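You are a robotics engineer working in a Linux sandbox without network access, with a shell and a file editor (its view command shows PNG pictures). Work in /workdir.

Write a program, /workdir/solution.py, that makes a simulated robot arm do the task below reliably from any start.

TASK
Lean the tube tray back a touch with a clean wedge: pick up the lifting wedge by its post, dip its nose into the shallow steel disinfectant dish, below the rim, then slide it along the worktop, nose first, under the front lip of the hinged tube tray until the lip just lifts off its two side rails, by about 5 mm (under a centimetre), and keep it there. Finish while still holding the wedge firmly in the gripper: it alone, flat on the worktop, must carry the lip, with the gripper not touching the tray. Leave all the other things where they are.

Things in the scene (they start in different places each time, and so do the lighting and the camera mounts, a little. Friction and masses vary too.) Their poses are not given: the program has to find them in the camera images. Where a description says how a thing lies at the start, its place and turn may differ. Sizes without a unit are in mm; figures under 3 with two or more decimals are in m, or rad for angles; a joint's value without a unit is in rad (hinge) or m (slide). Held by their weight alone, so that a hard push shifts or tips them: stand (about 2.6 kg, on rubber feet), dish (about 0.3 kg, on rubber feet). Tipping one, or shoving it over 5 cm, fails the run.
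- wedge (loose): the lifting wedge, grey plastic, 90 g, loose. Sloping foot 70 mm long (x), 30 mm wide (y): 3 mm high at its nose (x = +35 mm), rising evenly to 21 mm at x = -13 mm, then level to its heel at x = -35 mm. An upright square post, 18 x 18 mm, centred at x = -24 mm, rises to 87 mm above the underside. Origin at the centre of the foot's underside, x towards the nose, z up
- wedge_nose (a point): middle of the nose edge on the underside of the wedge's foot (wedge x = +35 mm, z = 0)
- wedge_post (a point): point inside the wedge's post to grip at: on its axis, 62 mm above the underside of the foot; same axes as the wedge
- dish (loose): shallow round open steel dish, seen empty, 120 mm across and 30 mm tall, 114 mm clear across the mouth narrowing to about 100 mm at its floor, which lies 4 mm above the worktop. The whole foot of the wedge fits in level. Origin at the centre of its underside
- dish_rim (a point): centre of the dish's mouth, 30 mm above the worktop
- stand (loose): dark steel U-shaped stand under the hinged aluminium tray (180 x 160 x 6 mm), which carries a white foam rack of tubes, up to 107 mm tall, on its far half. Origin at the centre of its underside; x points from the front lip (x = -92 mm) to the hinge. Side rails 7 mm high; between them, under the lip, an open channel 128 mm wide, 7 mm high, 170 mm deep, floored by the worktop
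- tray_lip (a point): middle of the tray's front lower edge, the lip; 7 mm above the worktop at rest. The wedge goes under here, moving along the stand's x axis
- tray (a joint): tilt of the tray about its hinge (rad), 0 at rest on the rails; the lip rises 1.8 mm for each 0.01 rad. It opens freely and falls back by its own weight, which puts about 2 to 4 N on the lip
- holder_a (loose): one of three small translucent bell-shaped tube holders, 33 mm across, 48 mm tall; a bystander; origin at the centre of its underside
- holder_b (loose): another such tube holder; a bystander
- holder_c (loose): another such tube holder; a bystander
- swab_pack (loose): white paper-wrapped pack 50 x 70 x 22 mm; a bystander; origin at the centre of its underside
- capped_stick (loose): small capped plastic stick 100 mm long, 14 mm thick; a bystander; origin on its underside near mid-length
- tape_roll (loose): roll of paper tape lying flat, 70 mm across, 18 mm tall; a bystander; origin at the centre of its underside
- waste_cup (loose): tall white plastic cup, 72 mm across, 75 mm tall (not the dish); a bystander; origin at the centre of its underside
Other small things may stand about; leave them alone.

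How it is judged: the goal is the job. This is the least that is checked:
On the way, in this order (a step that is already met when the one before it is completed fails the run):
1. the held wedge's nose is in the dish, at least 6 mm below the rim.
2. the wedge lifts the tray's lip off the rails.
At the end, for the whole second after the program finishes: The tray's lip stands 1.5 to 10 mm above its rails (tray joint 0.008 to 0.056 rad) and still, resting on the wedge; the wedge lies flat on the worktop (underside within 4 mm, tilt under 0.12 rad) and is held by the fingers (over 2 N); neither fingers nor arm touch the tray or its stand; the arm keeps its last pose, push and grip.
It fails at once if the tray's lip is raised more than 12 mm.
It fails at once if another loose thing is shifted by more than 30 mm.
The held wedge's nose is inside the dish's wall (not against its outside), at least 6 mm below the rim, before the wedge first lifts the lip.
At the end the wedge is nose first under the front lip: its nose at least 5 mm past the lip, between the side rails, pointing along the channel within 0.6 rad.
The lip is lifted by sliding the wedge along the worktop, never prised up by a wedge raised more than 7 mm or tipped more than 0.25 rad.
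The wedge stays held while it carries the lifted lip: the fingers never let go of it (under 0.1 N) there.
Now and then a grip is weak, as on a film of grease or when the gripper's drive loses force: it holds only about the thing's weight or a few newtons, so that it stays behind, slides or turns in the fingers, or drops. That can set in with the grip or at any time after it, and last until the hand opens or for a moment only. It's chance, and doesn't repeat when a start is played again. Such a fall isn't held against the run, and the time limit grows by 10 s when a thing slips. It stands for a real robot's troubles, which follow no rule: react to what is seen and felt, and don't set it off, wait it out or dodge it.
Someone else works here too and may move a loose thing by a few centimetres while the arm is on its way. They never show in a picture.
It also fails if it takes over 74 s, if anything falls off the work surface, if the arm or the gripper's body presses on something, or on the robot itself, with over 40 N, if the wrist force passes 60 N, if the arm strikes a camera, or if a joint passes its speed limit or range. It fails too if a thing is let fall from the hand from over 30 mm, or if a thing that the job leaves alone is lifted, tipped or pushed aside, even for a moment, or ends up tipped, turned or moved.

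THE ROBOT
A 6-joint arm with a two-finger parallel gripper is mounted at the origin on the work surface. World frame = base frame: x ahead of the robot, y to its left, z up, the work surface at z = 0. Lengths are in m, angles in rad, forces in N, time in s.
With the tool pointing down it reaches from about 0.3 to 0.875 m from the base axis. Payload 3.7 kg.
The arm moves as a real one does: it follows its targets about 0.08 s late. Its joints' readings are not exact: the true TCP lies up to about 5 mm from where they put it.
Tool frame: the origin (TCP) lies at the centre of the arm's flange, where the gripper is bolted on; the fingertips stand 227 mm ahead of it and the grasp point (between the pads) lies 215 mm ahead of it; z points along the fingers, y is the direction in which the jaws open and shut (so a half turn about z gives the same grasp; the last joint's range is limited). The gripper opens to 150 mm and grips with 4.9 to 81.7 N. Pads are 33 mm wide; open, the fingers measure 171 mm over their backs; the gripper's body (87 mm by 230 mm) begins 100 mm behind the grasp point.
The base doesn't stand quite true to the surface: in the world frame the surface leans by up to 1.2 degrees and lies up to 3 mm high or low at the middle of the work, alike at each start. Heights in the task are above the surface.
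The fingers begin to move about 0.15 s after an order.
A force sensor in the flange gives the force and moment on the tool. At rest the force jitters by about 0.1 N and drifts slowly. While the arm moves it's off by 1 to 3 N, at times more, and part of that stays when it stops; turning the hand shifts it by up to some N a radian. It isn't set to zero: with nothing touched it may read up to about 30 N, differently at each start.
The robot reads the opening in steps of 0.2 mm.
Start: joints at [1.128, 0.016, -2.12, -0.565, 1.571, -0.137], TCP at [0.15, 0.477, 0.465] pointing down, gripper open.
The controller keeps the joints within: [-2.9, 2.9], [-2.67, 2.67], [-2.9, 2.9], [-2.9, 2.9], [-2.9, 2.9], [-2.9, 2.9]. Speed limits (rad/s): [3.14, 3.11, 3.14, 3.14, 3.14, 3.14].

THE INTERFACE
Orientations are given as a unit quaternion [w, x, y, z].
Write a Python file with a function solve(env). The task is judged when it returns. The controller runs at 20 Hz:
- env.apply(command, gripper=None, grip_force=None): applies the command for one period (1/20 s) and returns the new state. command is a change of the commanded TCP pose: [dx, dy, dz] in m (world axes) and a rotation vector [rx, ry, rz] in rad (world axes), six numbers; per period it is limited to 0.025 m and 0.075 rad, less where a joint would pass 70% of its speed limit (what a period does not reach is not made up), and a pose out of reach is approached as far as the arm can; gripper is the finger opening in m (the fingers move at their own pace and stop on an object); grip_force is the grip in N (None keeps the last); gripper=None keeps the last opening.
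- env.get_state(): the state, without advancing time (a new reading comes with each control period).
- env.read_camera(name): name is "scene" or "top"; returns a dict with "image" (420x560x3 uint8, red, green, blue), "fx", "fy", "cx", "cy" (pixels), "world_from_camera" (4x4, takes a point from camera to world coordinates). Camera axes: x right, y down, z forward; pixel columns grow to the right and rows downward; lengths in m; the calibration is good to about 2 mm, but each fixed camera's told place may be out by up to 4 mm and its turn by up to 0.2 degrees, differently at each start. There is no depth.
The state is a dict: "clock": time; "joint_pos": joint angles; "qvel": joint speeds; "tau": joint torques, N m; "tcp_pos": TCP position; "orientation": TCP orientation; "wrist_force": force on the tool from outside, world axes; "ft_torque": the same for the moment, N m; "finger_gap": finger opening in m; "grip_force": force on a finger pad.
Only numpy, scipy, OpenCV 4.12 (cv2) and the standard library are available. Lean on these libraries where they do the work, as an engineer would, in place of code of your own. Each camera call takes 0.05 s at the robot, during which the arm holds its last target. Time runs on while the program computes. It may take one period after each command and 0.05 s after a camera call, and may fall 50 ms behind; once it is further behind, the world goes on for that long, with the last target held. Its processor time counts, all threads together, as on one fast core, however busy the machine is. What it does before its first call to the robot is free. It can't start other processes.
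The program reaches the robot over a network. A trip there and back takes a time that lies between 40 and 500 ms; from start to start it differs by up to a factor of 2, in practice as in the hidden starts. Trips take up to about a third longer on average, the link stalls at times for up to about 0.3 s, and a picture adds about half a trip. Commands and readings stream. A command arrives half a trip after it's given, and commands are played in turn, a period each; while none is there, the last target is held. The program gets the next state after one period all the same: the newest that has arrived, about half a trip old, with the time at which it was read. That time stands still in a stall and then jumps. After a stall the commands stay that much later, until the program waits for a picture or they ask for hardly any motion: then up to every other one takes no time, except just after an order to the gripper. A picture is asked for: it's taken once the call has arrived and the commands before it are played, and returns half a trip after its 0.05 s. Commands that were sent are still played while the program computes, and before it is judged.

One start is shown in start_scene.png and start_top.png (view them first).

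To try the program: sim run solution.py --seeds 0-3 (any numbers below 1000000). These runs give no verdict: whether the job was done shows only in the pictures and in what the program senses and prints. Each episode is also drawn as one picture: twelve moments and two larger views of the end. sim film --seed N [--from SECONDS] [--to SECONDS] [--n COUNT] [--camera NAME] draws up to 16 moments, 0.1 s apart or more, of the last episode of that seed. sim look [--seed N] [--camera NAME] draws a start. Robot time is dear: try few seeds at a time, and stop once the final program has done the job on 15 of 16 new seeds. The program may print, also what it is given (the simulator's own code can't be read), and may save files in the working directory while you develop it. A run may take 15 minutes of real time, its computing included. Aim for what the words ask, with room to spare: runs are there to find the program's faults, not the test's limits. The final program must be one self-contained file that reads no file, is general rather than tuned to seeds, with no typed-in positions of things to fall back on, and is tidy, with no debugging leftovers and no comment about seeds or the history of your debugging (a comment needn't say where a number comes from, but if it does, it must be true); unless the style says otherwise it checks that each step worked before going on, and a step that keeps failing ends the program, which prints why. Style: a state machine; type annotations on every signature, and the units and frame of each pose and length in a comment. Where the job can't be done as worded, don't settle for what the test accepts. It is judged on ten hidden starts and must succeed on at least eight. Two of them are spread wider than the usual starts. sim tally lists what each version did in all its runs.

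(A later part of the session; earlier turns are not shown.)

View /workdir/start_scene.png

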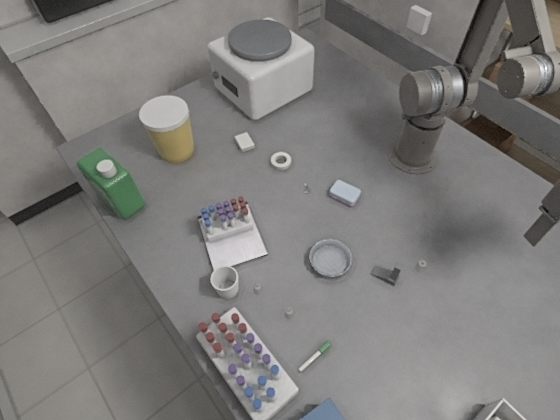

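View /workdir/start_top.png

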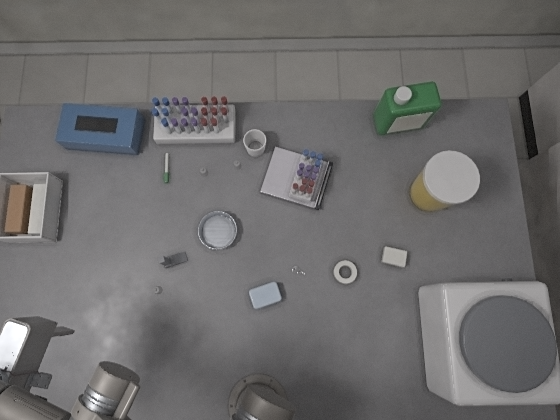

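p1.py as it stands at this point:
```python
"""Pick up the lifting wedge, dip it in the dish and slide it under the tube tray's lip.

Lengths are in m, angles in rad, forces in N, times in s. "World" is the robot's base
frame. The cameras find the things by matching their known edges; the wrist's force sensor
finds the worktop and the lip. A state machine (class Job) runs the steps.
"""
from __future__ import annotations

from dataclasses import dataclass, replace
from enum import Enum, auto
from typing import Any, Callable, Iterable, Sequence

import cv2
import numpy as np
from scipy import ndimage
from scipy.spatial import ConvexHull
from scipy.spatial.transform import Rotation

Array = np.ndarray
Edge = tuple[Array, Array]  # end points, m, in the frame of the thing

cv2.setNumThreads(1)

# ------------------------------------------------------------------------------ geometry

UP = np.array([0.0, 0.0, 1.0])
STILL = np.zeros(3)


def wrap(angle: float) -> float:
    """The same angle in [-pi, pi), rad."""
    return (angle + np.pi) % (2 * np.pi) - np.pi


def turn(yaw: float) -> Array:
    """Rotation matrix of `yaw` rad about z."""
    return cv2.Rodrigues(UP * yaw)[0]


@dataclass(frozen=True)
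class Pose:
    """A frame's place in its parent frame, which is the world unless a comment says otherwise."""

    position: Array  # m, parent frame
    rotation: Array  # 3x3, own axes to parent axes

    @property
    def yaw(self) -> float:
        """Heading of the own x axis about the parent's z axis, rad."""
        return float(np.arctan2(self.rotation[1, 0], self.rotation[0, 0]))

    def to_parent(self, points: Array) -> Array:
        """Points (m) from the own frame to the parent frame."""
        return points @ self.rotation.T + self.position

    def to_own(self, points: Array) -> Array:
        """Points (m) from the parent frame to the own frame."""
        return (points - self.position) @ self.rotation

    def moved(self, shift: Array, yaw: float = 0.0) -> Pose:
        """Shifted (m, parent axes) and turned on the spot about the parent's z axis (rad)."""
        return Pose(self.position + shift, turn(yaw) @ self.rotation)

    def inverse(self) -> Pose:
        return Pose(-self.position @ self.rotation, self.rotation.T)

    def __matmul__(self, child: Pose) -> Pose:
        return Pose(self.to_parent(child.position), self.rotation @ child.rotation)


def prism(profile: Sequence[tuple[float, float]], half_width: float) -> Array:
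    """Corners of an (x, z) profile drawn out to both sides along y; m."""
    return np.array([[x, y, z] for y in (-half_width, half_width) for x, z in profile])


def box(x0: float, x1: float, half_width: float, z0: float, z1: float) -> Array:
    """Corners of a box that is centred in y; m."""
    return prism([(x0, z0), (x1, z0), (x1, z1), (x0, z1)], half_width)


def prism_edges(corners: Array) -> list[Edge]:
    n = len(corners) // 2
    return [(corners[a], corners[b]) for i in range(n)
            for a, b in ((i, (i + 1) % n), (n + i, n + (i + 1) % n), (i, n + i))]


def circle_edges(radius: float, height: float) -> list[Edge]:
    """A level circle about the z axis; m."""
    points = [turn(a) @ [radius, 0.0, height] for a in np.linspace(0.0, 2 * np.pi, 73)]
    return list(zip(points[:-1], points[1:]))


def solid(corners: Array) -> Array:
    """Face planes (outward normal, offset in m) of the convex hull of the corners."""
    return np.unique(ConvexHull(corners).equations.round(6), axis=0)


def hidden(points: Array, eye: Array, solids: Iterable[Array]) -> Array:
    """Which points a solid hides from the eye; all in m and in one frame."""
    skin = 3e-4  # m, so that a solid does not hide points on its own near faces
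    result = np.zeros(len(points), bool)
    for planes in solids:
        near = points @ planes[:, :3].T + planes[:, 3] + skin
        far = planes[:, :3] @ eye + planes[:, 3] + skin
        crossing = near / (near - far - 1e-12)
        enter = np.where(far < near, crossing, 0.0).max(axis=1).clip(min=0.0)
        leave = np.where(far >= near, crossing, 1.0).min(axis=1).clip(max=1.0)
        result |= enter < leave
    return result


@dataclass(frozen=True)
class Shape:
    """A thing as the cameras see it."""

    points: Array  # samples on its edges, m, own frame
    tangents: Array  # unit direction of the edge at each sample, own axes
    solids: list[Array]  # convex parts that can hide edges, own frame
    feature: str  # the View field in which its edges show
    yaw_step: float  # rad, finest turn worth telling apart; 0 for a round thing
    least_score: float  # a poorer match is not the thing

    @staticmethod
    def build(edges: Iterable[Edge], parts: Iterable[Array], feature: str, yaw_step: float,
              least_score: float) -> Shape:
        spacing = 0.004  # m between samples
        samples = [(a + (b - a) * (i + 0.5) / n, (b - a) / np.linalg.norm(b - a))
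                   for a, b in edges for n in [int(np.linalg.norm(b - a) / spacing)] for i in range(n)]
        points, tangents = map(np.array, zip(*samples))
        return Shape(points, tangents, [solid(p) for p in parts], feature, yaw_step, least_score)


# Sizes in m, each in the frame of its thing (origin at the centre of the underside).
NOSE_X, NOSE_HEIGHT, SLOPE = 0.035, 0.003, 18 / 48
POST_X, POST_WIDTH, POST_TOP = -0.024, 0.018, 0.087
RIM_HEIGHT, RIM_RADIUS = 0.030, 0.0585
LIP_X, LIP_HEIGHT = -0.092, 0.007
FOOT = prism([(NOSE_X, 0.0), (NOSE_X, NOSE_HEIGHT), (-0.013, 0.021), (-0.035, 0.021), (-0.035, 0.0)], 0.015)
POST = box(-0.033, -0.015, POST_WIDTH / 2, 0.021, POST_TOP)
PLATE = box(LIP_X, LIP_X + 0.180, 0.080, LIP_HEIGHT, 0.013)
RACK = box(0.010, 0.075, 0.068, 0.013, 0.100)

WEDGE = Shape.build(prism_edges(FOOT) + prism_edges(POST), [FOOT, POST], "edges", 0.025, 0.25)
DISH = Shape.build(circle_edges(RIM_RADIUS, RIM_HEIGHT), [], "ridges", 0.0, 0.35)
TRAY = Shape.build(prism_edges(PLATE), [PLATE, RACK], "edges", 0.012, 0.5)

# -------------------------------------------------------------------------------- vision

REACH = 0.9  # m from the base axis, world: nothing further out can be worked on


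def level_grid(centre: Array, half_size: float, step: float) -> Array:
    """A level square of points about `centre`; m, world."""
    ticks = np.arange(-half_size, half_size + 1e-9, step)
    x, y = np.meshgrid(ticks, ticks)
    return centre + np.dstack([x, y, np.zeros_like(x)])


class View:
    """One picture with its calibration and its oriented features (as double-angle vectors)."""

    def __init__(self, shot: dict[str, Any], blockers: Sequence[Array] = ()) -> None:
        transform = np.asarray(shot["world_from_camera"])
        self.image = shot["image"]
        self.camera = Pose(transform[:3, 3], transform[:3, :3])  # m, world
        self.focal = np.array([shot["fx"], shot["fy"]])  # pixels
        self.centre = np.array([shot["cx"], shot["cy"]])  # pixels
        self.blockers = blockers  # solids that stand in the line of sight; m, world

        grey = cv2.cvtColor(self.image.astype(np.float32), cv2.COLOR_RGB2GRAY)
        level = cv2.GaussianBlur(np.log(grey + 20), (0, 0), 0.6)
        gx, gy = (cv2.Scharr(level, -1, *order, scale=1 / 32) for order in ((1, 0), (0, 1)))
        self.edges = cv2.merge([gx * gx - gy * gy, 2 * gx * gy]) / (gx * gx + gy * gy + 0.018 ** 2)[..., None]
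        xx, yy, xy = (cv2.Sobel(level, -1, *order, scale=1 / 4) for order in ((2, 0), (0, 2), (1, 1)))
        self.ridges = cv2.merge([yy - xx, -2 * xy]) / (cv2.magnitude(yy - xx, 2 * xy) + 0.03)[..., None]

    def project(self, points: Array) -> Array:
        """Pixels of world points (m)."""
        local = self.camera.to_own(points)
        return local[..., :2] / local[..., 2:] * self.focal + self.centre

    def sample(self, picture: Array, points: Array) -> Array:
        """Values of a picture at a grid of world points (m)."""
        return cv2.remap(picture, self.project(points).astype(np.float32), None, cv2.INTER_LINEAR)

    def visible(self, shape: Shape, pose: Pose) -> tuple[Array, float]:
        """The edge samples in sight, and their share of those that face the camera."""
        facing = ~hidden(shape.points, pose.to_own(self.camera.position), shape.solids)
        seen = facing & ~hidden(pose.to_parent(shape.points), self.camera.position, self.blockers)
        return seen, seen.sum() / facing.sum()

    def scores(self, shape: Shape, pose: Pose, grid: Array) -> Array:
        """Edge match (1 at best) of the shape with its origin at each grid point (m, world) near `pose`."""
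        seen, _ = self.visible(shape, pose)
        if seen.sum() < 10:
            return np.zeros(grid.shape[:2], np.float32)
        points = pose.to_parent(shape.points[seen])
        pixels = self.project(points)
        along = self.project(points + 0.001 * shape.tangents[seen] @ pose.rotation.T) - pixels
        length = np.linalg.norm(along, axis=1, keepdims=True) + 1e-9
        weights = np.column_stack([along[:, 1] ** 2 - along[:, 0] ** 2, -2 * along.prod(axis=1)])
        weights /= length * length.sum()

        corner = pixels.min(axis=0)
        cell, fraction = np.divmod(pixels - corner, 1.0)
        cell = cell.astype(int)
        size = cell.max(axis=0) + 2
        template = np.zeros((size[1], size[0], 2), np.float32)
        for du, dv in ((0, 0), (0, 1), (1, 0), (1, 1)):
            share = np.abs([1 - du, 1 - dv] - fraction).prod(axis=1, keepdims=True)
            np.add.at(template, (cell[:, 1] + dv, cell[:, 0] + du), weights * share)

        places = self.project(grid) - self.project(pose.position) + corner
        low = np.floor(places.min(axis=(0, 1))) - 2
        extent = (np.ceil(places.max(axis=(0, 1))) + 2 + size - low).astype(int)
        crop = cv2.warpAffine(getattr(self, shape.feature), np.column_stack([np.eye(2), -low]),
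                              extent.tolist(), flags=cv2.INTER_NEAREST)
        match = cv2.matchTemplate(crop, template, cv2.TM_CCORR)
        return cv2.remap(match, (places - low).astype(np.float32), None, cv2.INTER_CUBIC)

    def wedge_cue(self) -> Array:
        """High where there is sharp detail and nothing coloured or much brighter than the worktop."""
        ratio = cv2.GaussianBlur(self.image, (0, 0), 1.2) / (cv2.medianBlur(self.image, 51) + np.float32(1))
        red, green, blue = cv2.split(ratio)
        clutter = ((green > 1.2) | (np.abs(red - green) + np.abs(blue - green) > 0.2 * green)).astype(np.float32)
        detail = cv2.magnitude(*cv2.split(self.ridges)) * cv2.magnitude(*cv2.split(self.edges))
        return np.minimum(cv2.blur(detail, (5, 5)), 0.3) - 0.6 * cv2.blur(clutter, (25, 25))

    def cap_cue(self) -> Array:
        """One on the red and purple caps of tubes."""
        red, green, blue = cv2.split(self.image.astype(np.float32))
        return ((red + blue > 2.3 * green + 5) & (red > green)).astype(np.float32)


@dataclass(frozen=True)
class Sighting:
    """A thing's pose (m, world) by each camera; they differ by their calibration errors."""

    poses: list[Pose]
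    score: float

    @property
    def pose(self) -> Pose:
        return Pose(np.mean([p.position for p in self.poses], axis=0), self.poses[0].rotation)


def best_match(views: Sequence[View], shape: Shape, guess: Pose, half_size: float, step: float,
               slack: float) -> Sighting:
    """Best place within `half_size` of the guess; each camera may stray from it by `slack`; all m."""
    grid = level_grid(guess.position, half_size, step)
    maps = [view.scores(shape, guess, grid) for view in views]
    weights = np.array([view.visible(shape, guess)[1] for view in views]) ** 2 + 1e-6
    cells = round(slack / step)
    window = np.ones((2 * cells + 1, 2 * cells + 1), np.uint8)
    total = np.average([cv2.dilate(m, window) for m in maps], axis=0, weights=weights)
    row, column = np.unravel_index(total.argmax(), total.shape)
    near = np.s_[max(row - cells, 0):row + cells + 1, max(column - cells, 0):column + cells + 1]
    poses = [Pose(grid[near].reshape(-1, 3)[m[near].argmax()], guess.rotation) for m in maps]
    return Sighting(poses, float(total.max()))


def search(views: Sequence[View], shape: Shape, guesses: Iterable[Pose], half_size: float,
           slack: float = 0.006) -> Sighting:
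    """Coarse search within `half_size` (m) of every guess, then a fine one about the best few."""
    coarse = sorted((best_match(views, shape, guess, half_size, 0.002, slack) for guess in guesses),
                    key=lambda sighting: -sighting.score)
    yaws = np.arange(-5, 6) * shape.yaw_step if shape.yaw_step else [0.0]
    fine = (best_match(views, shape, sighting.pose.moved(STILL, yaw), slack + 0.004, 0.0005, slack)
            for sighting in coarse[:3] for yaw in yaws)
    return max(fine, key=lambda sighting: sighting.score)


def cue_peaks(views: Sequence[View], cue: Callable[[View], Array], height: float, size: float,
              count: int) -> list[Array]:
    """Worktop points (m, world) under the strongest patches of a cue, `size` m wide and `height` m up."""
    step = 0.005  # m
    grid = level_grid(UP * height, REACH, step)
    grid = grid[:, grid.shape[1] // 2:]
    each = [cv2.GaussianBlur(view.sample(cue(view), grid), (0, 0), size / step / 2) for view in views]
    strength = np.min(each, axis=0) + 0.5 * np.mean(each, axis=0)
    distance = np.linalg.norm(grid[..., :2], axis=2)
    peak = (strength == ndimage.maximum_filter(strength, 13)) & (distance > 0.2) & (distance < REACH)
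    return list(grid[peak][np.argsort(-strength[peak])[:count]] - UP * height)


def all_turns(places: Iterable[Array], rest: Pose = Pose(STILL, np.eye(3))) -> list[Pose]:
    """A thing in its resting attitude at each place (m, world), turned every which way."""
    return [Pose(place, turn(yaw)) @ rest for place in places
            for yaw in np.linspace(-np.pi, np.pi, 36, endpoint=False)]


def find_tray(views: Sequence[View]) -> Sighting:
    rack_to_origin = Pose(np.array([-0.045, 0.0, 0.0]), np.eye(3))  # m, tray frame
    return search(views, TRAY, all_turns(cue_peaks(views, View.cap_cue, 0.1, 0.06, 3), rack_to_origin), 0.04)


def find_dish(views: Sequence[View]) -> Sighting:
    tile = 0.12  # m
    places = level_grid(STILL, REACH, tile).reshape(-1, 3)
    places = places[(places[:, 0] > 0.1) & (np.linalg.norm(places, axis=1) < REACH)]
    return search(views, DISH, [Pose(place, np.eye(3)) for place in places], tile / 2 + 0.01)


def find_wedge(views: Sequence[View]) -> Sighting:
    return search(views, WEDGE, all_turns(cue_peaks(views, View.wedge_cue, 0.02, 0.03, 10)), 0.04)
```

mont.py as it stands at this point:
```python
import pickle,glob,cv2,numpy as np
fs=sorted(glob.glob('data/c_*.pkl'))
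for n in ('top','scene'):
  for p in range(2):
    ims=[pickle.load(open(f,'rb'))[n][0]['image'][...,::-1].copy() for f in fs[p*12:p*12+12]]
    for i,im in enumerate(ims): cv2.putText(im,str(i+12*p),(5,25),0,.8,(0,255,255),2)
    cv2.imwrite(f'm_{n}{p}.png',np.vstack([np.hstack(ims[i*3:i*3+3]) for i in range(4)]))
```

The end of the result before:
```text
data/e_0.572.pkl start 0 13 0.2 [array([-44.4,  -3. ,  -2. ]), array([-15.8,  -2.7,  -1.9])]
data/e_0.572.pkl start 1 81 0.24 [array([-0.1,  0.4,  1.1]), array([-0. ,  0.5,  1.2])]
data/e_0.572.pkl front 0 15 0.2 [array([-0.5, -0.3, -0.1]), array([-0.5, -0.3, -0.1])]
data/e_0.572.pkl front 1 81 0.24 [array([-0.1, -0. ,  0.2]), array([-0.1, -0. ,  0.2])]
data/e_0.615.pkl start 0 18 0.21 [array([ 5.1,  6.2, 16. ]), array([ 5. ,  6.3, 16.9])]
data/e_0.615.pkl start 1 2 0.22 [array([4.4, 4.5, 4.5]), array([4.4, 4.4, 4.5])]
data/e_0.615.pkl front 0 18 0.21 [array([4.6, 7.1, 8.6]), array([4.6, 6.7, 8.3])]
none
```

```bash
cd /workdir; python3 - <<'E'
s=open('p1.py').read()
s=s.replace('''TRAY = Shape''','''CUP = Shape.build(circle_edges(0.0345, CUP_HEIGHT), [], "ridges", 0.0, 0.45)
TRAY = Shape''').replace("LIP_X, LIP_HEIGHT = -0.092, 0.007\n","LIP_X, LIP_HEIGHT, TRAY_LENGTH = -0.092, 0.007, 0.180\nCUP_HEIGHT, RACK_HEIGHT = 0.075, 0.115\nRACK_TOP = np.array([0.042, 0.0, 0.103])  # middle of the tubes' caps\nHINGE = np.array([0.088, 0.0, 0.010])\n").replace("LIP_X + 0.180","LIP_X + TRAY_LENGTH")
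s=s[:s.index('def find_tray')]+'''def find_tray(views: Sequence[View]) -> Sighting:
    under_rack = Pose(-RACK_TOP * [1, 1, 0], np.eye(3))
    racks = cue_peaks(views, View.cap_cue, RACK_TOP[2], 0.06, 3)
    return search(views, TRAY, all_turns(racks, under_rack), 0.04)


def find_round(views: Sequence[View], shape: Shape) -> Sighting:
    """A round thing anywhere within reach."""
    tile = 0.12  # m
    places = level_grid(STILL, REACH, tile).reshape(-1, 3)
    places = places[(places[:, 0] > 0.1) & (np.linalg.norm(places, axis=1) < REACH)]
    return search(views, shape, [Pose(place, np.eye(3)) for place in places], tile / 2 + 0.01)


def find_wedge(views: Sequence[View], places: Iterable[Array], rest: Pose = UPRIGHT) -> Sighting:
    """The wedge near one of the places (m, world). Its shadow can pass for its foot, hence two rounds."""
    first = search(views, WEDGE, all_turns(places, rest), 0.04)
    return search(views, WEDGE, all_turns([(first.pose @ rest.inverse()).position], rest), 0.06)


def seen_lift(before: Sequence[View], after: Sequence[View], tray: Pose) -> float | None:
    """Rise of the lip (m) from how the tubes' caps have swung; None if too few caps are in sight."""
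    swing = np.cross([0.0, 1.0, 0.0], RACK_TOP - HINGE) / TRAY_LENGTH  # m per m of rise, tray axes
    rises: list[float] = []
    for old, new in zip(before, after):
        middle = old.project(tray.to_parent(RACK_TOP))
        flow = (old.project(tray.to_parent(RACK_TOP + 0.001 * swing)) - middle) / 0.001  # pixels per m
        caps = np.argwhere(old.cap_cue() * new.cap_cue())[:, ::-1].astype(np.float32)
        caps = caps[np.linalg.norm(caps - middle, axis=1) < 28]
        if len(caps):
            moved, found, error = cv2.calcOpticalFlowPyrLK(old.image, new.image, caps, None,
                                                           winSize=(7, 7), maxLevel=0)
            good = (found.ravel() > 0) & (error.ravel() < 7)
            rises.extend((moved - caps)[good] @ flow / (flow @ flow))
    return float(np.median(rises)) if len(rises) >= 25 else None
'''
s=s.replace("def all_turns(places: Iterable[Array], rest: Pose = Pose(STILL, np.eye(3)))","def all_turns(places: Iterable[Array], rest: Pose)")
s=s.replace("def prism(profile","UPRIGHT = Pose(STILL, np.eye(3))\n\n\ndef prism(profile")
open('p1.py','w').write(s)
E
cat > t6.py <<'E'
from p1 import *
import pickle,glob
for f in sorted(glob.glob('data/e_*')):
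    log,shots,w,ty=pickle.load(open(f,'rb'));V={k:[View(s) for s in v[:2]] for k,v in shots.items()};t=find_tray(V['start'])
    print([[seen_lift(V[r][c:c+1],V['end'][c:c+1],t.pose) for c in (0,1)] for r in('start','front')])
for k,f in enumerate(sorted(glob.glob('data/c_*.pkl'))):
    d=pickle.load(open(f,'rb'));V=[View(d[n][0]) for n in('top','scene')]
    c=find_round(V,CUP);w=find_wedge(V,cue_peaks(V,View.wedge_cue,.02,.03,8));print(k,round(c.score,2),c.pose.position.round(3),round(w.score,2),w.pose.position.round(3),round(w.pose.yaw,2))
E
python3 t6.py
cat > p2.py <<'E'


# ----------------------------------------------------------------------------------- arm

PERIOD = 0.05  # s
GRASP_OFFSET = 0.215  # m from the TCP to the grasp point, along the fingers
SHOULDER_OFFSET = 0.068  # m by which the arm's plane misses the base axis
WRIST_RANGE = 2.8  # rad, the part of the last joint's range that is used
# The hand as it blocks the cameras' view; m, tool axes, origin at the grasp point.
HAND_PARTS = [box(-0.046, 0.046, 0.120, -0.200, -0.095),  # body
              box(-0.085, 0.085, 0.025, -0.125, -0.085),  # bracket on the body
              box(-0.055, 0.055, 0.055, -0.400, -0.200),  # wrist
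              box(-0.018, 0.018, 0.042, -0.100, 0.012)]  # fingers


class Fault(Exception):
    """The job cannot go on."""


class Dropped(Exception):
    """The wedge has left the fingers."""


@dataclass(frozen=True)
class Hand:
    """A pose of the hand."""

    position: Array  # grasp point, m, world
    yaw: float  # heading of the tool's x axis, rad, world; not wrapped, so it fixes the last joint
    tilt: float = 0.0  # rad about the jaws' axis, 0 when pointing down

    @property
    def pose(self) -> Pose:
        return Pose(self.position, Rotation.from_euler("ZXY", [self.yaw, np.pi, self.tilt]).as_matrix())

    @property
    def tcp(self) -> Array:
        """The flange's centre; m, world."""
        return self.pose.to_parent(-GRASP_OFFSET * UP)

    @property
    def wrist(self) -> float:
        """The last joint's angle (rad) with the tool pointing down."""
        x, y, _ = self.position
        return float(np.arctan2(y, x) - np.arcsin(SHOULDER_OFFSET / np.hypot(x, y)) - self.yaw)

    def shifted(self, shift: Array) -> Hand:
        """Moved by `shift`; m, world."""
        return replace(self, position=self.position + shift)

    def at_height(self, z: float) -> Hand:
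        """With the grasp point at `z`; m, world."""
        return self.shifted((z - self.position[2]) * UP)

    def towards(self, other: Hand, share: float) -> Hand:
        return Hand(self.position + share * (other.position - self.position),
                    self.yaw + share * (other.yaw - self.yaw), self.tilt + share * (other.tilt - self.tilt))

    def blockers(self) -> list[Array]:
        """The hand's parts as solids; m, world."""
        pose = self.pose
        return [solid(pose.to_parent(part)) for part in HAND_PARTS]


class Arm:
    """Motion, gripper and sensing over the delayed link."""

    def __init__(self, env: Any) -> None:
        self.env = env
        self.state = env.get_state()
        self.holding = False  # while set, empty fingers raise Dropped
        self.goal = Hand(STILL, self.state["joint_pos"][0] - self.state["joint_pos"][5])
        self.goal = self.measured()  # the commanded pose

    def measured(self) -> Hand:
        """The newest pose that has been reported."""
        rotation = Rotation.from_quat(np.roll(self.state["orientation"], -1))
        yaw, _, tilt = rotation.as_euler("ZXY") * [1, 1, -1] + [np.pi, 0.0, np.pi]
        position = self.state["tcp_pos"] + rotation.apply(GRASP_OFFSET * UP)
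        return Hand(position, self.goal.yaw + wrap(yaw - self.goal.yaw), -wrap(tilt))

    def step(self, goal: Hand, **gripper: float) -> None:
        """Command a pose for one period."""
        spin = Rotation.from_matrix(goal.pose.rotation @ self.goal.pose.rotation.T).as_rotvec()
        self.state = self.env.apply(np.concatenate([goal.tcp - self.goal.tcp, spin]), **gripper)
        self.goal = goal
        if self.holding and self.state["finger_gap"] < POST_WIDTH / 2:
            self.holding = False
            raise Dropped

    def wait(self, done: Callable[[], bool], timeout: float) -> bool:
        """Hold the pose until a condition is met; False after `timeout` s."""
        end = self.state["clock"] + timeout
        while not done() and self.state["clock"] < end:
            self.step(self.goal)
        return done()

    def pause(self, duration: float) -> None:
        self.wait(lambda: False, duration)

    def arrived(self) -> bool:
        now = self.measured()
        return bool(np.linalg.norm(now.position - self.goal.position) < 0.002
                    and abs(now.yaw - self.goal.yaw) < 0.01 and np.abs(self.state["qvel"]).max() < 0.03)

    def glide(self, goal: Hand, speed: float) -> None:
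        """Send a smooth straight move that peaks at `speed` (m/s), without waiting for the arm."""
        start = self.goal
        length = max(np.linalg.norm(goal.position - start.position), np.linalg.norm(goal.tcp - start.tcp))
        angle = max(abs(goal.yaw - start.yaw), abs(goal.wrist - start.wrist), 1.5 * abs(goal.tilt - start.tilt))
        cruise = max(1, int(np.ceil(max(length / speed, angle / 1.1) / PERIOD)))
        pace = np.convolve(np.ones(cruise), np.hanning(min(cruise, 8) + 2)[1:-1])
        for share in np.cumsum(pace) / pace.sum():
            self.step(start.towards(goal, share))

    def go(self, goal: Hand, speed: float) -> None:
        """Move through free space and check the arrival; make up what the controller left out."""
        for _ in range(2):
            self.glide(goal, speed)
            if self.wait(self.arrived, 1.6):
                return
            self.goal = self.measured()
        raise Fault(f"the arm cannot reach {goal.position.round(3)} m")

    def creep(self, shift: Array, speed: float, stop: Callable[[], bool]) -> bool:
        """Move by `shift` (m, world) until `stop`; whether it stopped.

        The command never gets far ahead of the last report, so a late link cannot drive the hand
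        deep into an obstacle.
        """
        start, length = self.goal, float(np.linalg.norm(shift))
        direction = shift / length
        most_lead = 0.002 + 0.3 * speed  # m
        sent, deadline = 0.0, self.state["clock"] + 2.5 * length / speed + 2.0
        while self.state["clock"] < deadline:
            reached = (self.measured().position - start.position) @ direction
            if stop():
                return True
            if sent >= length and reached > length - 0.001:
                return False
            if sent - reached < most_lead:
                sent = min(sent + speed * PERIOD, length)
            self.step(start.shifted(sent * direction))
        return True

    def load(self) -> tuple[Array, Array]:
        """Mean force (N) and moment (N m) on the resting tool, with the sensor's offset; world axes."""
        readings = {}
        while len(readings) < 4:
            self.step(self.goal)
            readings[self.state["clock"]] = self.state["wrist_force"], self.state["ft_torque"]
        force, moment = np.mean(list(readings.values()), axis=0)
        return force, moment

    def lower(self, z: float, speed: float, limit: float = 3.0) -> float | None:
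        """Lower the grasp point to `z` (m, world); on a touch of `limit` N ease off and give its height."""
        free = self.load()[0][2]
        if not self.creep((z - self.goal.position[2]) * UP, speed,
                          lambda: self.state["wrist_force"][2] - free > limit):
            return None
        touch = float(self.measured().position[2])
        self.step(self.goal.at_height(touch))
        self.pause(0.6)
        return min(touch, float(self.measured().position[2]))

    def open(self, gap: float) -> None:
        """Set the fingers `gap` m apart."""
        self.holding = False
        self.step(self.goal, gripper=gap)
        if not self.wait(lambda: abs(self.state["finger_gap"] - gap) < 0.003, 2.5):
            raise Fault("the fingers do not open")

    def close(self) -> bool:
        """Grip; whether the fingers hold the post firmly."""
        self.step(self.goal, gripper=0.0, grip_force=GRIP_FORCE)
        self.wait(lambda: self.state["finger_gap"] < POST_WIDTH + 0.002, 1.8)
        self.pause(0.35)
        self.holding = self.firm()
        return self.holding

    def firm(self) -> bool:
        """Whether the fingers sit squarely on the post with their full force."""
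        return bool(abs(self.state["finger_gap"] - POST_WIDTH) < 0.002
                    and self.state["grip_force"] > GRIP_FORCE / 2)

    def look(self, cameras: Sequence[str] = ("top", "scene")) -> list[View]:
        shots = [self.env.read_camera(name) for name in cameras]
        return [View(shot, self.goal.blockers()) for shot in shots]


# ----------------------------------------------------------------------------------- job

GRIP_FORCE = 30.0  # N
OPEN_GAP = 0.064  # m
GRIP_POINT = np.array([POST_X, 0.0, 0.064])  # m, wedge frame
GRIP_Z = GRIP_POINT[2]  # m, world: the grasp point's height with the wedge on the worktop
HOVER_Z = POST_TOP + 0.035  # m, world: the grasp point's height with the fingers clear of the post
CARRY_HEIGHT = 0.066  # m, wedge's underside above the worktop: over the small bystanders
DIP_HEIGHT = 0.014  # m, wedge's underside above the worktop: between the dish's rim and floor
STANDOFF = 0.017  # m from the nose to the lip where the wedge is set down
SKIM = 0.0008  # m above the worktop while feeling for the lip
LIP_MOMENT = 0.22  # N m at the wrist that tells of the lip on the wedge
GIVE = 0.0015  # m that the grip and the arm yield before the lip starts to rise
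LIFT = 0.005  # m, the lip's rise
LEAN = 0.021  # m per m, the most that the worktop leans in the world frame
FAST, CARRY, SLOW, CREEP = 0.35, 0.18, 0.02, 0.008  # m/s
MOST_TRIES = 5  # entries into any one state


class State(Enum):
    SURVEY = auto()
    APPROACH = auto()
    GRASP = auto()
    TO_DISH = auto()
    DIP = auto()
    TO_TRAY = auto()
    SET_DOWN = auto()
    FEEL_LIP = auto()
    SLIDE = auto()
    CHECK = auto()
    BACK_OUT = auto()
    REGRIP = auto()
    RETREAT = auto()
    DONE = auto()


def distance_to_path(point: Array, start: Array, end: Array) -> float:
    """Level distance from a point to a straight path; m, world."""
    along, offset = (end - start)[:2], (point - start)[:2]
    share = np.clip(offset @ along / (along @ along + 1e-12), 0.0, 1.0)
    return float(np.linalg.norm(offset - share * along))


class Job:
    """The state machine: each state has a method of its name, which returns the next state."""

    wedge: Sighting
    dish: Sighting
    tray: Sighting
    cup: Sighting
    scene: View  # the last picture of the scene camera
    grip_turn: float  # rad, the hand's yaw less the wedge's
    tray_yaw: float  # rad, world: the hand's yaw at the tray
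    stood: Array  # m, world: the grasp point when the held wedge last stood on the worktop
    before: list[View]  # pictures with the lip on its rails
    free_moment: float  # N m about the lip's direction, without the lip's load
    depth_goal: float  # m along the channel, world origin: where the grasp point is to end

    def __init__(self, env: Any) -> None:
        self.arm = Arm(env)
        self.home = self.arm.goal
        self.dipped = False
        self.lost_at: Array | None = None  # m, world: where on the worktop the wedge was lost

    def run(self) -> None:
        state, tries = State.SURVEY, dict.fromkeys(State, 0)
        while state is not State.DONE:
            tries[state] += 1
            if tries[state] > MOST_TRIES:
                raise Fault(f"step {state.name} keeps failing")
            self.say(state.name)
            try:
                state = getattr(self, state.name.lower())()
            except Dropped:
                self.say("the wedge has slipped out of the fingers")
                state = State.RETREAT

    def say(self, text: str) -> None:
        print(f"{self.arm.state['clock']:5.1f} s  {text}")

    # -- states

    def survey(self) -> State:
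        """Find everything with the arm out of the way."""
        views = self.arm.look()
        self.scene = views[-1]
        self.tray, self.dish, self.cup = find_tray(views), find_round(views, DISH), find_round(views, CUP)
        places = cue_peaks(views, View.wedge_cue, 0.02, 0.03, 8)
        if self.lost_at is not None:
            places = [self.lost_at] + [p for p in places if np.linalg.norm(p - self.lost_at) < 0.25]
        self.wedge = find_wedge(views, places)
        for name, shape, sighting in (("tray", TRAY, self.tray), ("dish", DISH, self.dish),
                                      ("wedge", WEDGE, self.wedge)):
            self.say(f"{name} at {sighting.pose.position[:2].round(3)} m, match {sighting.score:.2f}")
            if sighting.score < shape.least_score:
                self.say(f"the {name} is not found")
                return State.SURVEY
        return State.APPROACH

    def approach(self) -> State:
        """Come close to the wedge and see whether it is still there."""
        self.arm.step(self.arm.goal, gripper=OPEN_GAP)
        self.arm.go(self.vantage(self.choose_grasp().at_height(HOVER_Z), WEDGE, self.wedge, 0.9), FAST)
        found = self.look_again(WEDGE, self.wedge)
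        if found is None:
            return State.RETREAT
        moved, self.wedge = found is not self.wedge, found
        return State.APPROACH if moved else State.GRASP

    def grasp(self) -> State:
        hand = self.choose_grasp()
        self.arm.go(hand.at_height(POST_TOP + 0.025), FAST / 2)
        if self.arm.lower(GRIP_Z, 1.5 * SLOW) is not None:
            self.say("the fingers came down on something")
            return State.RETREAT
        return self.grip()

    def to_dish(self) -> State:
        self.carry(self.vantage(self.over_dish(), DISH, self.dish, 0.6))
        found = self.look_again(DISH, self.dish)
        if found is None:
            found = self.look_from_afar(DISH, self.dish, self.over_dish())
        moved, self.dish = found is not self.dish, found
        return State.TO_DISH if moved else State.DIP

    def dip(self) -> State:
        hand = self.over_dish()
        self.carry(hand)
        self.arm.go(hand.at_height(self.stood[2] + RIM_HEIGHT + 0.015), CARRY / 2)
        touch = self.arm.lower(self.stood[2] + DIP_HEIGHT, 0.7 * SLOW, 2.0)
        if touch is not None and touch > self.stood[2] + RIM_HEIGHT - 0.015:
            self.say(f"touch in the dish {1000 * (touch - self.stood[2]):.0f} mm above the worktop")
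            if not self.confirm_dish():
                return State.DIP
            self.carry(hand)
            self.arm.go(hand.at_height(touch + 0.004), CARRY / 2)
            self.arm.lower(touch - 0.005, CREEP)
            return State.REGRIP
        self.arm.pause(0.3)
        self.dipped = True
        return State.TO_TRAY

    def to_tray(self) -> State:
        self.carry(self.vantage(self.before_lip(), TRAY, self.tray, 0.55))
        found = self.look_again(TRAY, self.tray)
        if found is None:
            found = self.look_from_afar(TRAY, self.tray, self.before_lip())
        moved, self.tray = found is not self.tray, found
        return State.TO_TRAY if moved else State.SET_DOWN

    def set_down(self) -> State:
        """Feel for the worktop in front of the lip; its height tells whether the wedge has slipped."""
        hand = self.before_lip()
        doubt = 0.004 + LEAN * np.linalg.norm((hand.position - self.stood)[:2])  # m
        self.carry(hand)
        self.arm.go(hand.at_height(self.stood[2] + 0.035), CARRY / 2)
        touch = self.arm.lower(self.stood[2] - doubt, 0.8 * SLOW)
        if touch is None:
            self.say("no worktop felt: the wedge slides in the fingers")
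            return State.REGRIP
        self.say(f"worktop felt {1000 * (touch - self.stood[2]):+.1f} mm from where it was last")
        if touch > self.stood[2] + doubt or not self.arm.firm():
            return State.REGRIP
        self.stood = hand.at_height(touch).position
        return State.FEEL_LIP

    def feel_lip(self) -> State:
        """Skim forwards until the wedge's slope meets the lip."""
        arm = self.arm
        arm.go(arm.goal.at_height(self.stood[2] + SKIM), SLOW)
        self.before = arm.look()
        self.free_moment = arm.load()[1] @ self.tray.pose.rotation[:, 1]
        height, start = arm.measured().position[2] - self.stood[2], self.depth()
        expected = STANDOFF + (LIP_HEIGHT - NOSE_HEIGHT - height) / SLOPE  # m of travel
        met = arm.creep((expected + 0.014) * self.channel(), CREEP, lambda: self.lip_load() > LIP_MOMENT)
        if not met or self.depth() - start < expected - 0.015:
            self.say("the lip is not where it was seen")
            return State.BACK_OUT
        self.say(f"lip felt {1000 * (self.depth() - start - expected):+.1f} mm from where it was seen")
        self.depth_goal = self.depth() + GIVE + (LIFT + height) / SLOPE
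        return State.SLIDE

    def slide(self) -> State:
        """Put the wedge flat on the worktop and slide it on until the lip is up."""
        arm = self.arm
        arm.step(arm.goal.at_height(self.stood[2] - 0.001))
        arm.pause(0.6)
        free = arm.load()[0]
        travel = self.depth_goal - arm.goal.position @ self.channel()  # m
        if arm.creep(travel * self.channel(), CREEP,
                     lambda: np.linalg.norm(arm.state["wrist_force"] - free) > 12.0):
            self.say("the wedge is blocked")
            return State.BACK_OUT
        return State.CHECK

    def check(self) -> State:
        """The lip must be up, its weight on the wedge and the grip firm."""
        lift = seen_lift(self.before, self.arm.look(), self.tray.pose)
        self.arm.pause(0.2)
        self.say(f"lip load {self.lip_load():.2f} N m, grip {self.arm.state['grip_force']:.0f} N, "
                 + ("lip's rise not in sight" if lift is None else f"lip seen {1000 * lift:.1f} mm up"))
        carried = self.lip_load() > LIP_MOMENT / 2 if lift is None else abs(lift - LIFT) < 0.003
        return State.DONE if carried and self.arm.firm() else State.BACK_OUT

    def back_out(self) -> State:
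        """Draw the wedge out along the worktop, which lets the lip down, and start again from there."""
        self.arm.glide(self.arm.goal.at_height(self.stood[2] + SKIM), SLOW)
        self.arm.go(replace(self.arm.goal, position=self.stood + SKIM * UP), SLOW)
        return State.REGRIP

    def regrip(self) -> State:
        """Let the standing wedge settle, and take it afresh at the proper height."""
        self.arm.open(0.034)
        self.arm.go(self.arm.goal.at_height(GRIP_Z), CARRY / 2)
        return self.grip()

    def retreat(self) -> State:
        """Clear the cameras' view to look for the wedge again."""
        arm = self.arm
        self.lost_at = arm.measured().position * [1, 1, 0]
        arm.open(OPEN_GAP)
        arm.glide(arm.goal.at_height(max(arm.goal.position[2], HOVER_Z + 0.03)), FAST / 2)
        bearing = np.arctan2(self.lost_at[1], self.lost_at[0]) + 0.9  # rad, world
        swing = min(bearing - np.arctan2(self.home.position[1], self.home.position[0]), 0.0)
        aside = Hand(turn(swing) @ self.home.position, arm.goal.yaw)
        arm.go(replace(aside, yaw=aside.yaw + aside.wrist - arm.goal.wrist), FAST)
        return State.SURVEY

    # -- poses

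    def choose_grasp(self) -> Hand:
        """The grasp of the post that keeps the last joint in range here and at the tray.

        Jaws that close on the post's front and back are preferred: they take the lip's load
        by their shape, not by friction.
        """
        post = self.wedge.pose.to_parent(GRIP_POINT)
        front = self.tray.pose.to_parent(np.array([LIP_X - 0.06, 0.0, GRIP_Z]))  # m, world
        options = []
        for quarter in range(4):
            grip_turn = quarter * np.pi / 2
            here, there = (Hand(point, pose.yaw + grip_turn)
                           for point, pose in ((post, self.wedge.pose), (front, self.tray.pose)))
            here, there = (replace(h, yaw=h.yaw + h.wrist - wrap(h.wrist)) for h in (here, there))
            if max(abs(here.wrist), abs(there.wrist)) < WRIST_RANGE - 0.15:
                cost = abs(here.wrist - self.arm.goal.wrist) + abs(there.wrist - here.wrist)
                options.append((cost + (0.0 if quarter % 2 else 100.0), grip_turn, here, there))
        _, self.grip_turn, here, there = min(options, key=lambda option: option[0])
        self.tray_yaw = there.yaw
        return here

    def over_dish(self) -> Hand:
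        """The hand with the wedge's foot centred over the dish, part way through its turn to the tray."""
        now, last = self.arm.goal, self.before_lip()
        centre = Hand(self.dish.pose.position, now.yaw)
        done, left = (np.linalg.norm((h.position - centre.position)[:2]) for h in (now, last))
        share = done / (done + left) if done > 0.1 else 0.0
        yaw = centre.yaw + centre.wrist - (now.wrist + share * (last.wrist - now.wrist))
        return Hand(centre.position + turn(yaw - self.grip_turn) @ GRIP_POINT + CARRY_HEIGHT * UP, yaw)

    def before_lip(self) -> Hand:
        """The hand with the wedge above its starting place, moved aside if the dish or cup is close."""
        tray = self.tray.pose

        def room(side: float) -> float:
            heel = tray.to_parent(np.array([LIP_X - STANDOFF - 0.06, side, 0.0]))  # m, world
            return min(np.linalg.norm(heel - self.dish.pose.position) - 0.06,
                       np.linalg.norm(heel - self.cup.pose.position) - 0.036, 0.04)

        side = max((0.0, 0.012, -0.012, 0.024, -0.024), key=room)  # m, tray frame
        origin = np.array([LIP_X - STANDOFF - NOSE_X, side, CARRY_HEIGHT])  # of the wedge; m, tray frame
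        return Hand(tray.to_parent(origin + GRIP_POINT),
                    self.tray_yaw + wrap(tray.yaw + self.grip_turn - self.tray_yaw))

    def vantage(self, hand: Hand, shape: Shape, thing: Sighting, share: float) -> Hand:
        """The pose nearest to `hand` that leaves a share of the thing in the scene camera's sight."""
        pose = thing.poses[-1]
        points = pose.to_parent(shape.points[~hidden(shape.points, pose.to_own(self.scene.camera.position),
                                                     shape.solids)])
        blockers = hand.blockers()
        shifts = [STILL] + [turn(angle) @ [radius, 0.0, 0.0] for radius in (0.025, 0.05, 0.075, 0.1, 0.13)
                            for angle in np.linspace(0.0, 2 * np.pi, 8, endpoint=False)]  # m, world

        def sight(shift: Array) -> float:
            moved = hand.shifted(shift)
            if abs(moved.wrist) > WRIST_RANGE or not 0.33 < np.linalg.norm(moved.position[:2]) < 0.8:
                return -1.0
            return min(share, 1 - hidden(points - shift, self.scene.camera.position - shift, blockers).mean())

        return hand.shifted(max(shifts, key=sight))

    # -- actions and readings

    def grip(self) -> State:
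        """Close on the post of the standing wedge, and go on with what is left to do."""
        if not self.arm.close():
            self.say(f"poor grip: gap {1000 * self.arm.state['finger_gap']:.0f} mm, "
                     f"{self.arm.state['grip_force']:.0f} N")
            on_post = abs(self.arm.state["finger_gap"] - POST_WIDTH) < 0.002
            return State.REGRIP if on_post else State.RETREAT
        self.stood = self.arm.measured().position
        return State.TO_TRAY if self.dipped else State.TO_DISH

    def carry(self, goal: Hand) -> None:
        """Take the wedge level to above `goal`, no higher than the things on the way demand."""
        arm = self.arm
        rack = self.tray.pose.to_parent(RACK_TOP)
        height = CARRY_HEIGHT
        for centre, radius, top in ((self.cup.pose.position, 0.036, CUP_HEIGHT), (rack, 0.075, RACK_HEIGHT)):
            if distance_to_path(centre, arm.goal.position, goal.position) < radius + 0.085:
                height = max(height, top + 0.018)
        if self.cup.score < CUP.least_score:
            height = max(height, CUP_HEIGHT + 0.018)
        if arm.goal.position[2] < GRIP_Z + height - 0.002:
            arm.glide(arm.goal.at_height(GRIP_Z + height), 0.7 * CARRY)
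        arm.go(goal.at_height(arm.goal.position[2]), CARRY)

    def look_again(self, shape: Shape, thing: Sighting) -> Sighting | None:
        """The same sighting if the thing has stayed, a new one if it was moved, None if it is not seen."""
        self.scene, = self.arm.look(["scene"])
        old = thing.poses[-1]
        yaws = np.linspace(-0.6, 0.6, 9) if shape.yaw_step else [0.0]
        found = search([self.scene], shape, [old.moved(STILL, yaw) for yaw in yaws], 0.07, 0.0)
        shift, yaw = found.pose.position - old.position, wrap(found.pose.yaw - old.yaw)
        self.say(f"seen again {1000 * np.linalg.norm(shift):.0f} mm and {yaw:.2f} rad off, match {found.score:.2f}")
        if found.score < shape.least_score:
            return None
        if np.linalg.norm(shift) < 0.006 and abs(yaw) < 0.15:
            return thing
        return Sighting([pose.moved(shift, yaw) for pose in thing.poses], found.score)

    def look_from_afar(self, shape: Shape, thing: Sighting, hand: Hand) -> Sighting:
        """Look for the thing again with the hand well out of the line of sight."""
        self.carry(self.vantage(hand, shape, thing, 1.0))
        found = self.look_again(shape, thing)
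        if found is None:
            raise Fault("a thing that was seen before is gone")
        return found

    def confirm_dish(self) -> bool:
        """Whether the dish is still where it was seen."""
        found = self.look_from_afar(DISH, self.dish, self.over_dish())
        stayed, self.dish = found is self.dish, found
        return stayed

    def channel(self) -> Array:
        """Direction into the channel under the lip; world axes."""
        return self.tray.pose.rotation[:, 0]

    def depth(self) -> float:
        """The grasp point's reported place along the channel; m from the world origin."""
        return float(self.arm.measured().position @ self.channel())

    def lip_load(self) -> float:
        """Moment (N m) at the wrist from what resists the wedge's advance."""
        return float(self.arm.state["ft_torque"] @ self.tray.pose.rotation[:, 1] - self.free_moment)


def solve(env: Any) -> None:
    try:
        Job(env).run()
        print("Done: the wedge carries the tray's lip.")
    except Fault as fault:
        print(f"Stopped: {fault}.")
E
cat > dev.py <<'E'

import pickle,time,os
_solve=solve
class Tap:
    def __init__(s,env): s.env=env;s.log=[];s.shots=[];s.st=None
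    def get_state(s): return s.env.get_state()
    def apply(s,c,**k):
        s.st=s.env.apply(c,**k);s.log.append(s.st);return s.st
    def read_camera(s,n):
        r=s.env.read_camera(n);s.shots.append((n,r,s.st));return r
def solve(env):
    t=Tap(env)
    try:_solve(t)
    finally:
        n=f'data/r_{time.time_ns()%10**13}.pkl';pickle.dump((t.log,t.shots),open(n,'wb'));print(n)
E
cat p1.py p2.py > solution.py; python3 - <<'E'
from solution import *
for yaw,tilt in((1.2,0),(-2,.5),(4,-.7)):
    h=Hand(np.array([.5,.1,.2]),yaw,tilt)
    class Env:
        def get_state(s):return dict(joint_pos=[yaw,0,0,0,0,0],tcp_pos=h.tcp,orientation=np.roll(Rotation.from_matrix(h.pose.rotation).as_quat(),1))
    print(h,Arm(Env()).goal)
E
```

```text
Traceback (most recent call last):
  File "/workdir/t6.py", line 1, in <module>
    from p1 import *
  File "/workdir/p1.py", line 151, in <module>
    CUP = Shape.build(circle_edges(0.0345, CUP_HEIGHT), [], "ridges", 0.0, 0.45)
  File "/workdir/p1.py", line 132, in build
    points, tangents = map(np.array, zip(*samples))
    ^^^^^^^^^^^^^^^^
ValueError: not enough values to unpack (expected 2, got 0)
Traceback (most recent call last):
  File "<stdin>", line 1, in <module>
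  File "/workdir/solution.py", line 151, in <module>
    CUP = Shape.build(circle_edges(0.0345, CUP_HEIGHT), [], "ridges", 0.0, 0.45)
  File "/workdir/solution.py", line 132, in build
    points, tangents = map(np.array, zip(*samples))
    ^^^^^^^^^^^^^^^^
ValueError: not enough values to unpack (expected 2, got 0)
```

```bash
cd /workdir; python3 - <<'E'
s=open('p1.py').read()
s=s.replace('''        samples = [(a + (b - a) * (i + 0.5) / n, (b - a) / np.linalg.norm(b - a))
                   for a, b in edges for n in [int(np.linalg.norm(b - a) / spacing)] for i in range(n)]
''','''        samples = []
        for a, b in edges:
            length = np.linalg.norm(b - a)
            count = int(length / spacing)
            samples += [(a + (b - a) * (i + 0.5) / count, (b - a) / length) for i in range(count)]
''').replace("2 * np.pi, 73)","2 * np.pi, 49)")
open('p1.py','w').write(s)
s=open('p2.py').read()
s=s.replace('''Rotation.from_euler("ZXY", [self.yaw, np.pi, self.tilt])''','''Rotation.from_euler("ZYX", [self.yaw, self.tilt, np.pi])''').replace('''yaw, _, tilt = rotation.as_euler("ZXY") * [1, 1, -1] + [np.pi, 0.0, np.pi]''','''yaw, tilt, _ = rotation.as_euler("ZYX")''').replace("-wrap(tilt))","tilt)")
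open('p2.py','w').write(s)
E
python3 t6.py;cat p1.py p2.py > solution.py; cat solution.py dev.py > exp.py
```

```text
[[None, None], [-0.00013025387765724117, -3.308575783634255e-05]]
[[None, None], [None, None]]
0 0.74 [0.764 0.01  0.   ] 0.5 [0.615 0.273 0.   ] -2.39
1 0.72 [ 0.757 -0.046  0.   ] 0.46 [0.572 0.405 0.   ] 2.74
2 0.76 [ 0.758 -0.002  0.   ] 0.45 [0.546 0.357 0.   ] 0.25
3 0.74 [ 0.815 -0.047  0.   ] 0.51 [0.527 0.332 0.   ] 1.97
4 0.76 [ 0.783 -0.066  0.   ] 0.52 [0.353 0.26  0.   ] 1.72
5 0.73 [ 0.786 -0.024  0.   ] 0.53 [0.535 0.415 0.   ] 1.47
6 0.77 [ 0.798 -0.055  0.   ] 0.53 [0.584 0.049 0.   ] -0.72
7 0.74 [ 0.801 -0.036  0.   ] 0.46 [0.423 0.315 0.   ] 0.7
8 0.75 [ 0.747 -0.058  0.   ] 0.43 [0.584 0.135 0.   ] -3.04
9 0.78 [ 0.747 -0.006  0.   ] 0.35 [0.572 0.153 0.   ] -1.27
10 0.76 [ 0.775 -0.016  0.   ] 0.51 [0.449 0.325 0.   ] -1.99
11 0.73 [ 0.795 -0.031  0.   ] 0.59 [0.596 0.176 0.   ] -0.95
12 0.72 [ 0.795 -0.017  0.   ] 0.61 [0.515 0.387 0.   ] -1.3
13 0.75 [ 0.811 -0.067  0.   ] 0.49 [0.473 0.467 0.   ] -1.89
14 0.76 [ 0.774 -0.021  0.   ] 0.58 [0.44  0.103 0.   ] 2.37
15 0.74 [ 0.798 -0.029  0.   ] 0.58 [0.502 0.208 0.   ] -1.3
16 0.72 [ 0.779 -0.03   0.   ] 0.44 [0.628 0.157 0.   ] -2.72
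17 0.74 [ 0.784 -0.06   0.   ] 0.4 [0.51  0.228 0.   ] -2.24
18 0.75 [ 0.816 -0.04   0.   ] 0.49 [0.432 0.326 0.   ] 0.05
19 0.7 [ 0.759 -0.027  0.   ] 0.47 [0.558 0.162 0.   ] -1.45
20 0.75 [ 0.81  -0.028  0.   ] 0.53 [0.664 0.243 0.   ] 1.52
21 0.76 [ 0.804 -0.046  0.   ] 0.5 [0.572 0.298 0.   ] 1.92
22 0.77 [ 0.759 -0.024  0.   ] 0.54 [0.471 0.022 0.   ] -2.54
23 0.77 [ 0.758 -0.03   0.   ] 0.51 [0.454 0.34  0.   ] -2.89
```

```bash
cd /workdir; sim run exp.py --seeds 1-4
```

```text
seed 1: ran (35.37 s, 2.46 s of it while the program computed)
  peaks (forces smoothed over 0.04 s; joint_speed as a share of its limit): {'wrist_N': 16.83, 'joint_speed': 0.34}
  printed:
      0.0 s  SURVEY
      0.0 s  tray at [ 0.552 -0.225] m, match 0.90
      0.0 s  dish at [0.576 0.087] m, match 0.56
      0.0 s  wedge at [0.572 0.405] m, match 0.47
      0.0 s  APPROACH
      6.7 s  seen again 2 mm and 0.05 rad off, match 0.51
      6.7 s  GRASP
     10.9 s  TO_DISH
     14.1 s  seen again 2 mm and 0.00 rad off, match 0.74
     14.1 s  DIP
     19.1 s  TO_TRAY
     21.4 s  seen again 1 mm and 0.00 rad off, match 0.77
     21.4 s  SET_DOWN
     25.7 s  worktop felt +7.4 mm from where it was last
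     25.7 s  FEEL_LIP
     30.1 s  lip felt +2.2 mm from where it was seen
     30.1 s  SLIDE
     33.2 s  CHECK
     33.9 s  lip load 0.76 N m, grip 30 N, lip's rise not in sight
    Done: the wedge carries the tray's lip.
    data/r_4131460828853.pkl
seed 2: ran (32.32 s, 1.95 s of it while the program computed)
  peaks (forces smoothed over 0.04 s; joint_speed as a share of its limit): {'wrist_N': 3.16, 'joint_speed': 0.33}; upsets: ['wedge was moved 19 mm at 3.8 s']
  printed:
      0.0 s  SURVEY
      0.0 s  tray at [ 0.559 -0.159] m, match 0.83
      0.0 s  dish at [0.628 0.15 ] m, match 0.56
      0.0 s  wedge at [0.547 0.357] m, match 0.46
      0.0 s  APPROACH
      4.3 s  seen again 19 mm and 0.00 rad off, match 0.53
      4.3 s  APPROACH
      5.3 s  seen again 0 mm and -0.02 rad off, match 0.54
      5.3 s  GRASP
      9.6 s  TO_DISH
     12.3 s  seen again 1 mm and 0.00 rad off, match 0.52
     12.3 s  DIP
     16.7 s  TO_TRAY
     19.2 s  seen again 1 mm and -0.01 rad off, match 0.82
     19.2 s  SET_DOWN
     23.5 s  worktop felt +5.2 mm from where it was last
     23.5 s  FEEL_LIP
     27.0 s  lip felt -4.5 mm from where it was seen
     27.0 s  SLIDE
     30.1 s  CHECK
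     30.6 s  lip load 0.84 N m, grip 19 N, lip seen 2.4 mm up
    Done: the wedge carries the tray's lip.
    data/r_4132556080327.pkl
seed 3: ran (33.66 s, 2.56 s of it while the program computed)
  peaks (forces smoothed over 0.04 s; joint_speed as a share of its limit): {'wrist_N': 23.16, 'joint_speed': 0.36}; upsets: ['wedge was moved 25 mm at 4.0 s']
  printed:
      0.0 s  SURVEY
      0.0 s  tray at [ 0.469 -0.213] m, match 0.76
      0.0 s  dish at [0.524 0.107] m, match 0.62
      0.0 s  wedge at [0.527 0.332] m, match 0.51
      0.0 s  APPROACH
      4.9 s  seen again 23 mm and 0.02 rad off, match 0.62
      4.9 s  APPROACH
      6.0 s  seen again 1 mm and 0.00 rad off, match 0.52
      6.0 s  GRASP
     10.4 s  TO_DISH
     13.9 s  seen again 0 mm and 0.00 rad off, match 0.48
     13.9 s  DIP
     18.1 s  TO_TRAY
     21.0 s  seen again 1 mm and -0.01 rad off, match 0.82
     21.0 s  SET_DOWN
     25.2 s  worktop felt +7.2 mm from where it was last
     25.2 s  FEEL_LIP
     28.4 s  lip felt -7.0 mm from where it was seen
     28.4 s  SLIDE
     31.6 s  CHECK
     32.2 s  lip load 0.88 N m, grip 30 N, lip's rise not in sight
    Done: the wedge carries the tray's lip.
    data/r_4132206398339.pkl
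seed 4: ran (34.99 s, 2.5 s of it while the program computed)
  peaks (forces smoothed over 0.04 s; joint_speed as a share of its limit): {'wrist_N': 18.89, 'joint_speed': 0.36}
  printed:
      0.0 s  SURVEY
      0.0 s  tray at [ 0.538 -0.241] m, match 0.90
      0.0 s  dish at [0.655 0.135] m, match 0.55
      0.0 s  wedge at [0.535 0.415] m, match 0.53
      0.0 s  APPROACH
      6.0 s  seen again 0 mm and 0.00 rad off, match 0.57
      6.0 s  GRASP
     10.1 s  TO_DISH
     13.4 s  seen again 0 mm and 0.00 rad off, match 0.62
     13.4 s  DIP
     17.9 s  TO_TRAY
     21.0 s  seen again 3 mm and 0.04 rad off, match 0.80
     21.0 s  SET_DOWN
     26.1 s  worktop felt +6.5 mm from where it was last
     26.1 s  FEEL_LIP
     29.6 s  lip felt -4.7 mm from where it was seen
     29.6 s  SLIDE
     32.9 s  CHECK
     33.5 s  lip load 0.73 N m, grip 30 N, lip seen 5.0 mm up
    Done: the wedge carries the tray's lip.
    data/r_4131650922372.pkl
seed 1 drawn, picture: /workdir/pics/film_30_1.png
seed 2 drawn, picture: /workdir/pics/film_30_2.png
seed 3 drawn, picture: /workdir/pics/film_30_3.png
seed 4 drawn, picture: /workdir/pics/film_30_4.png
4 run
```

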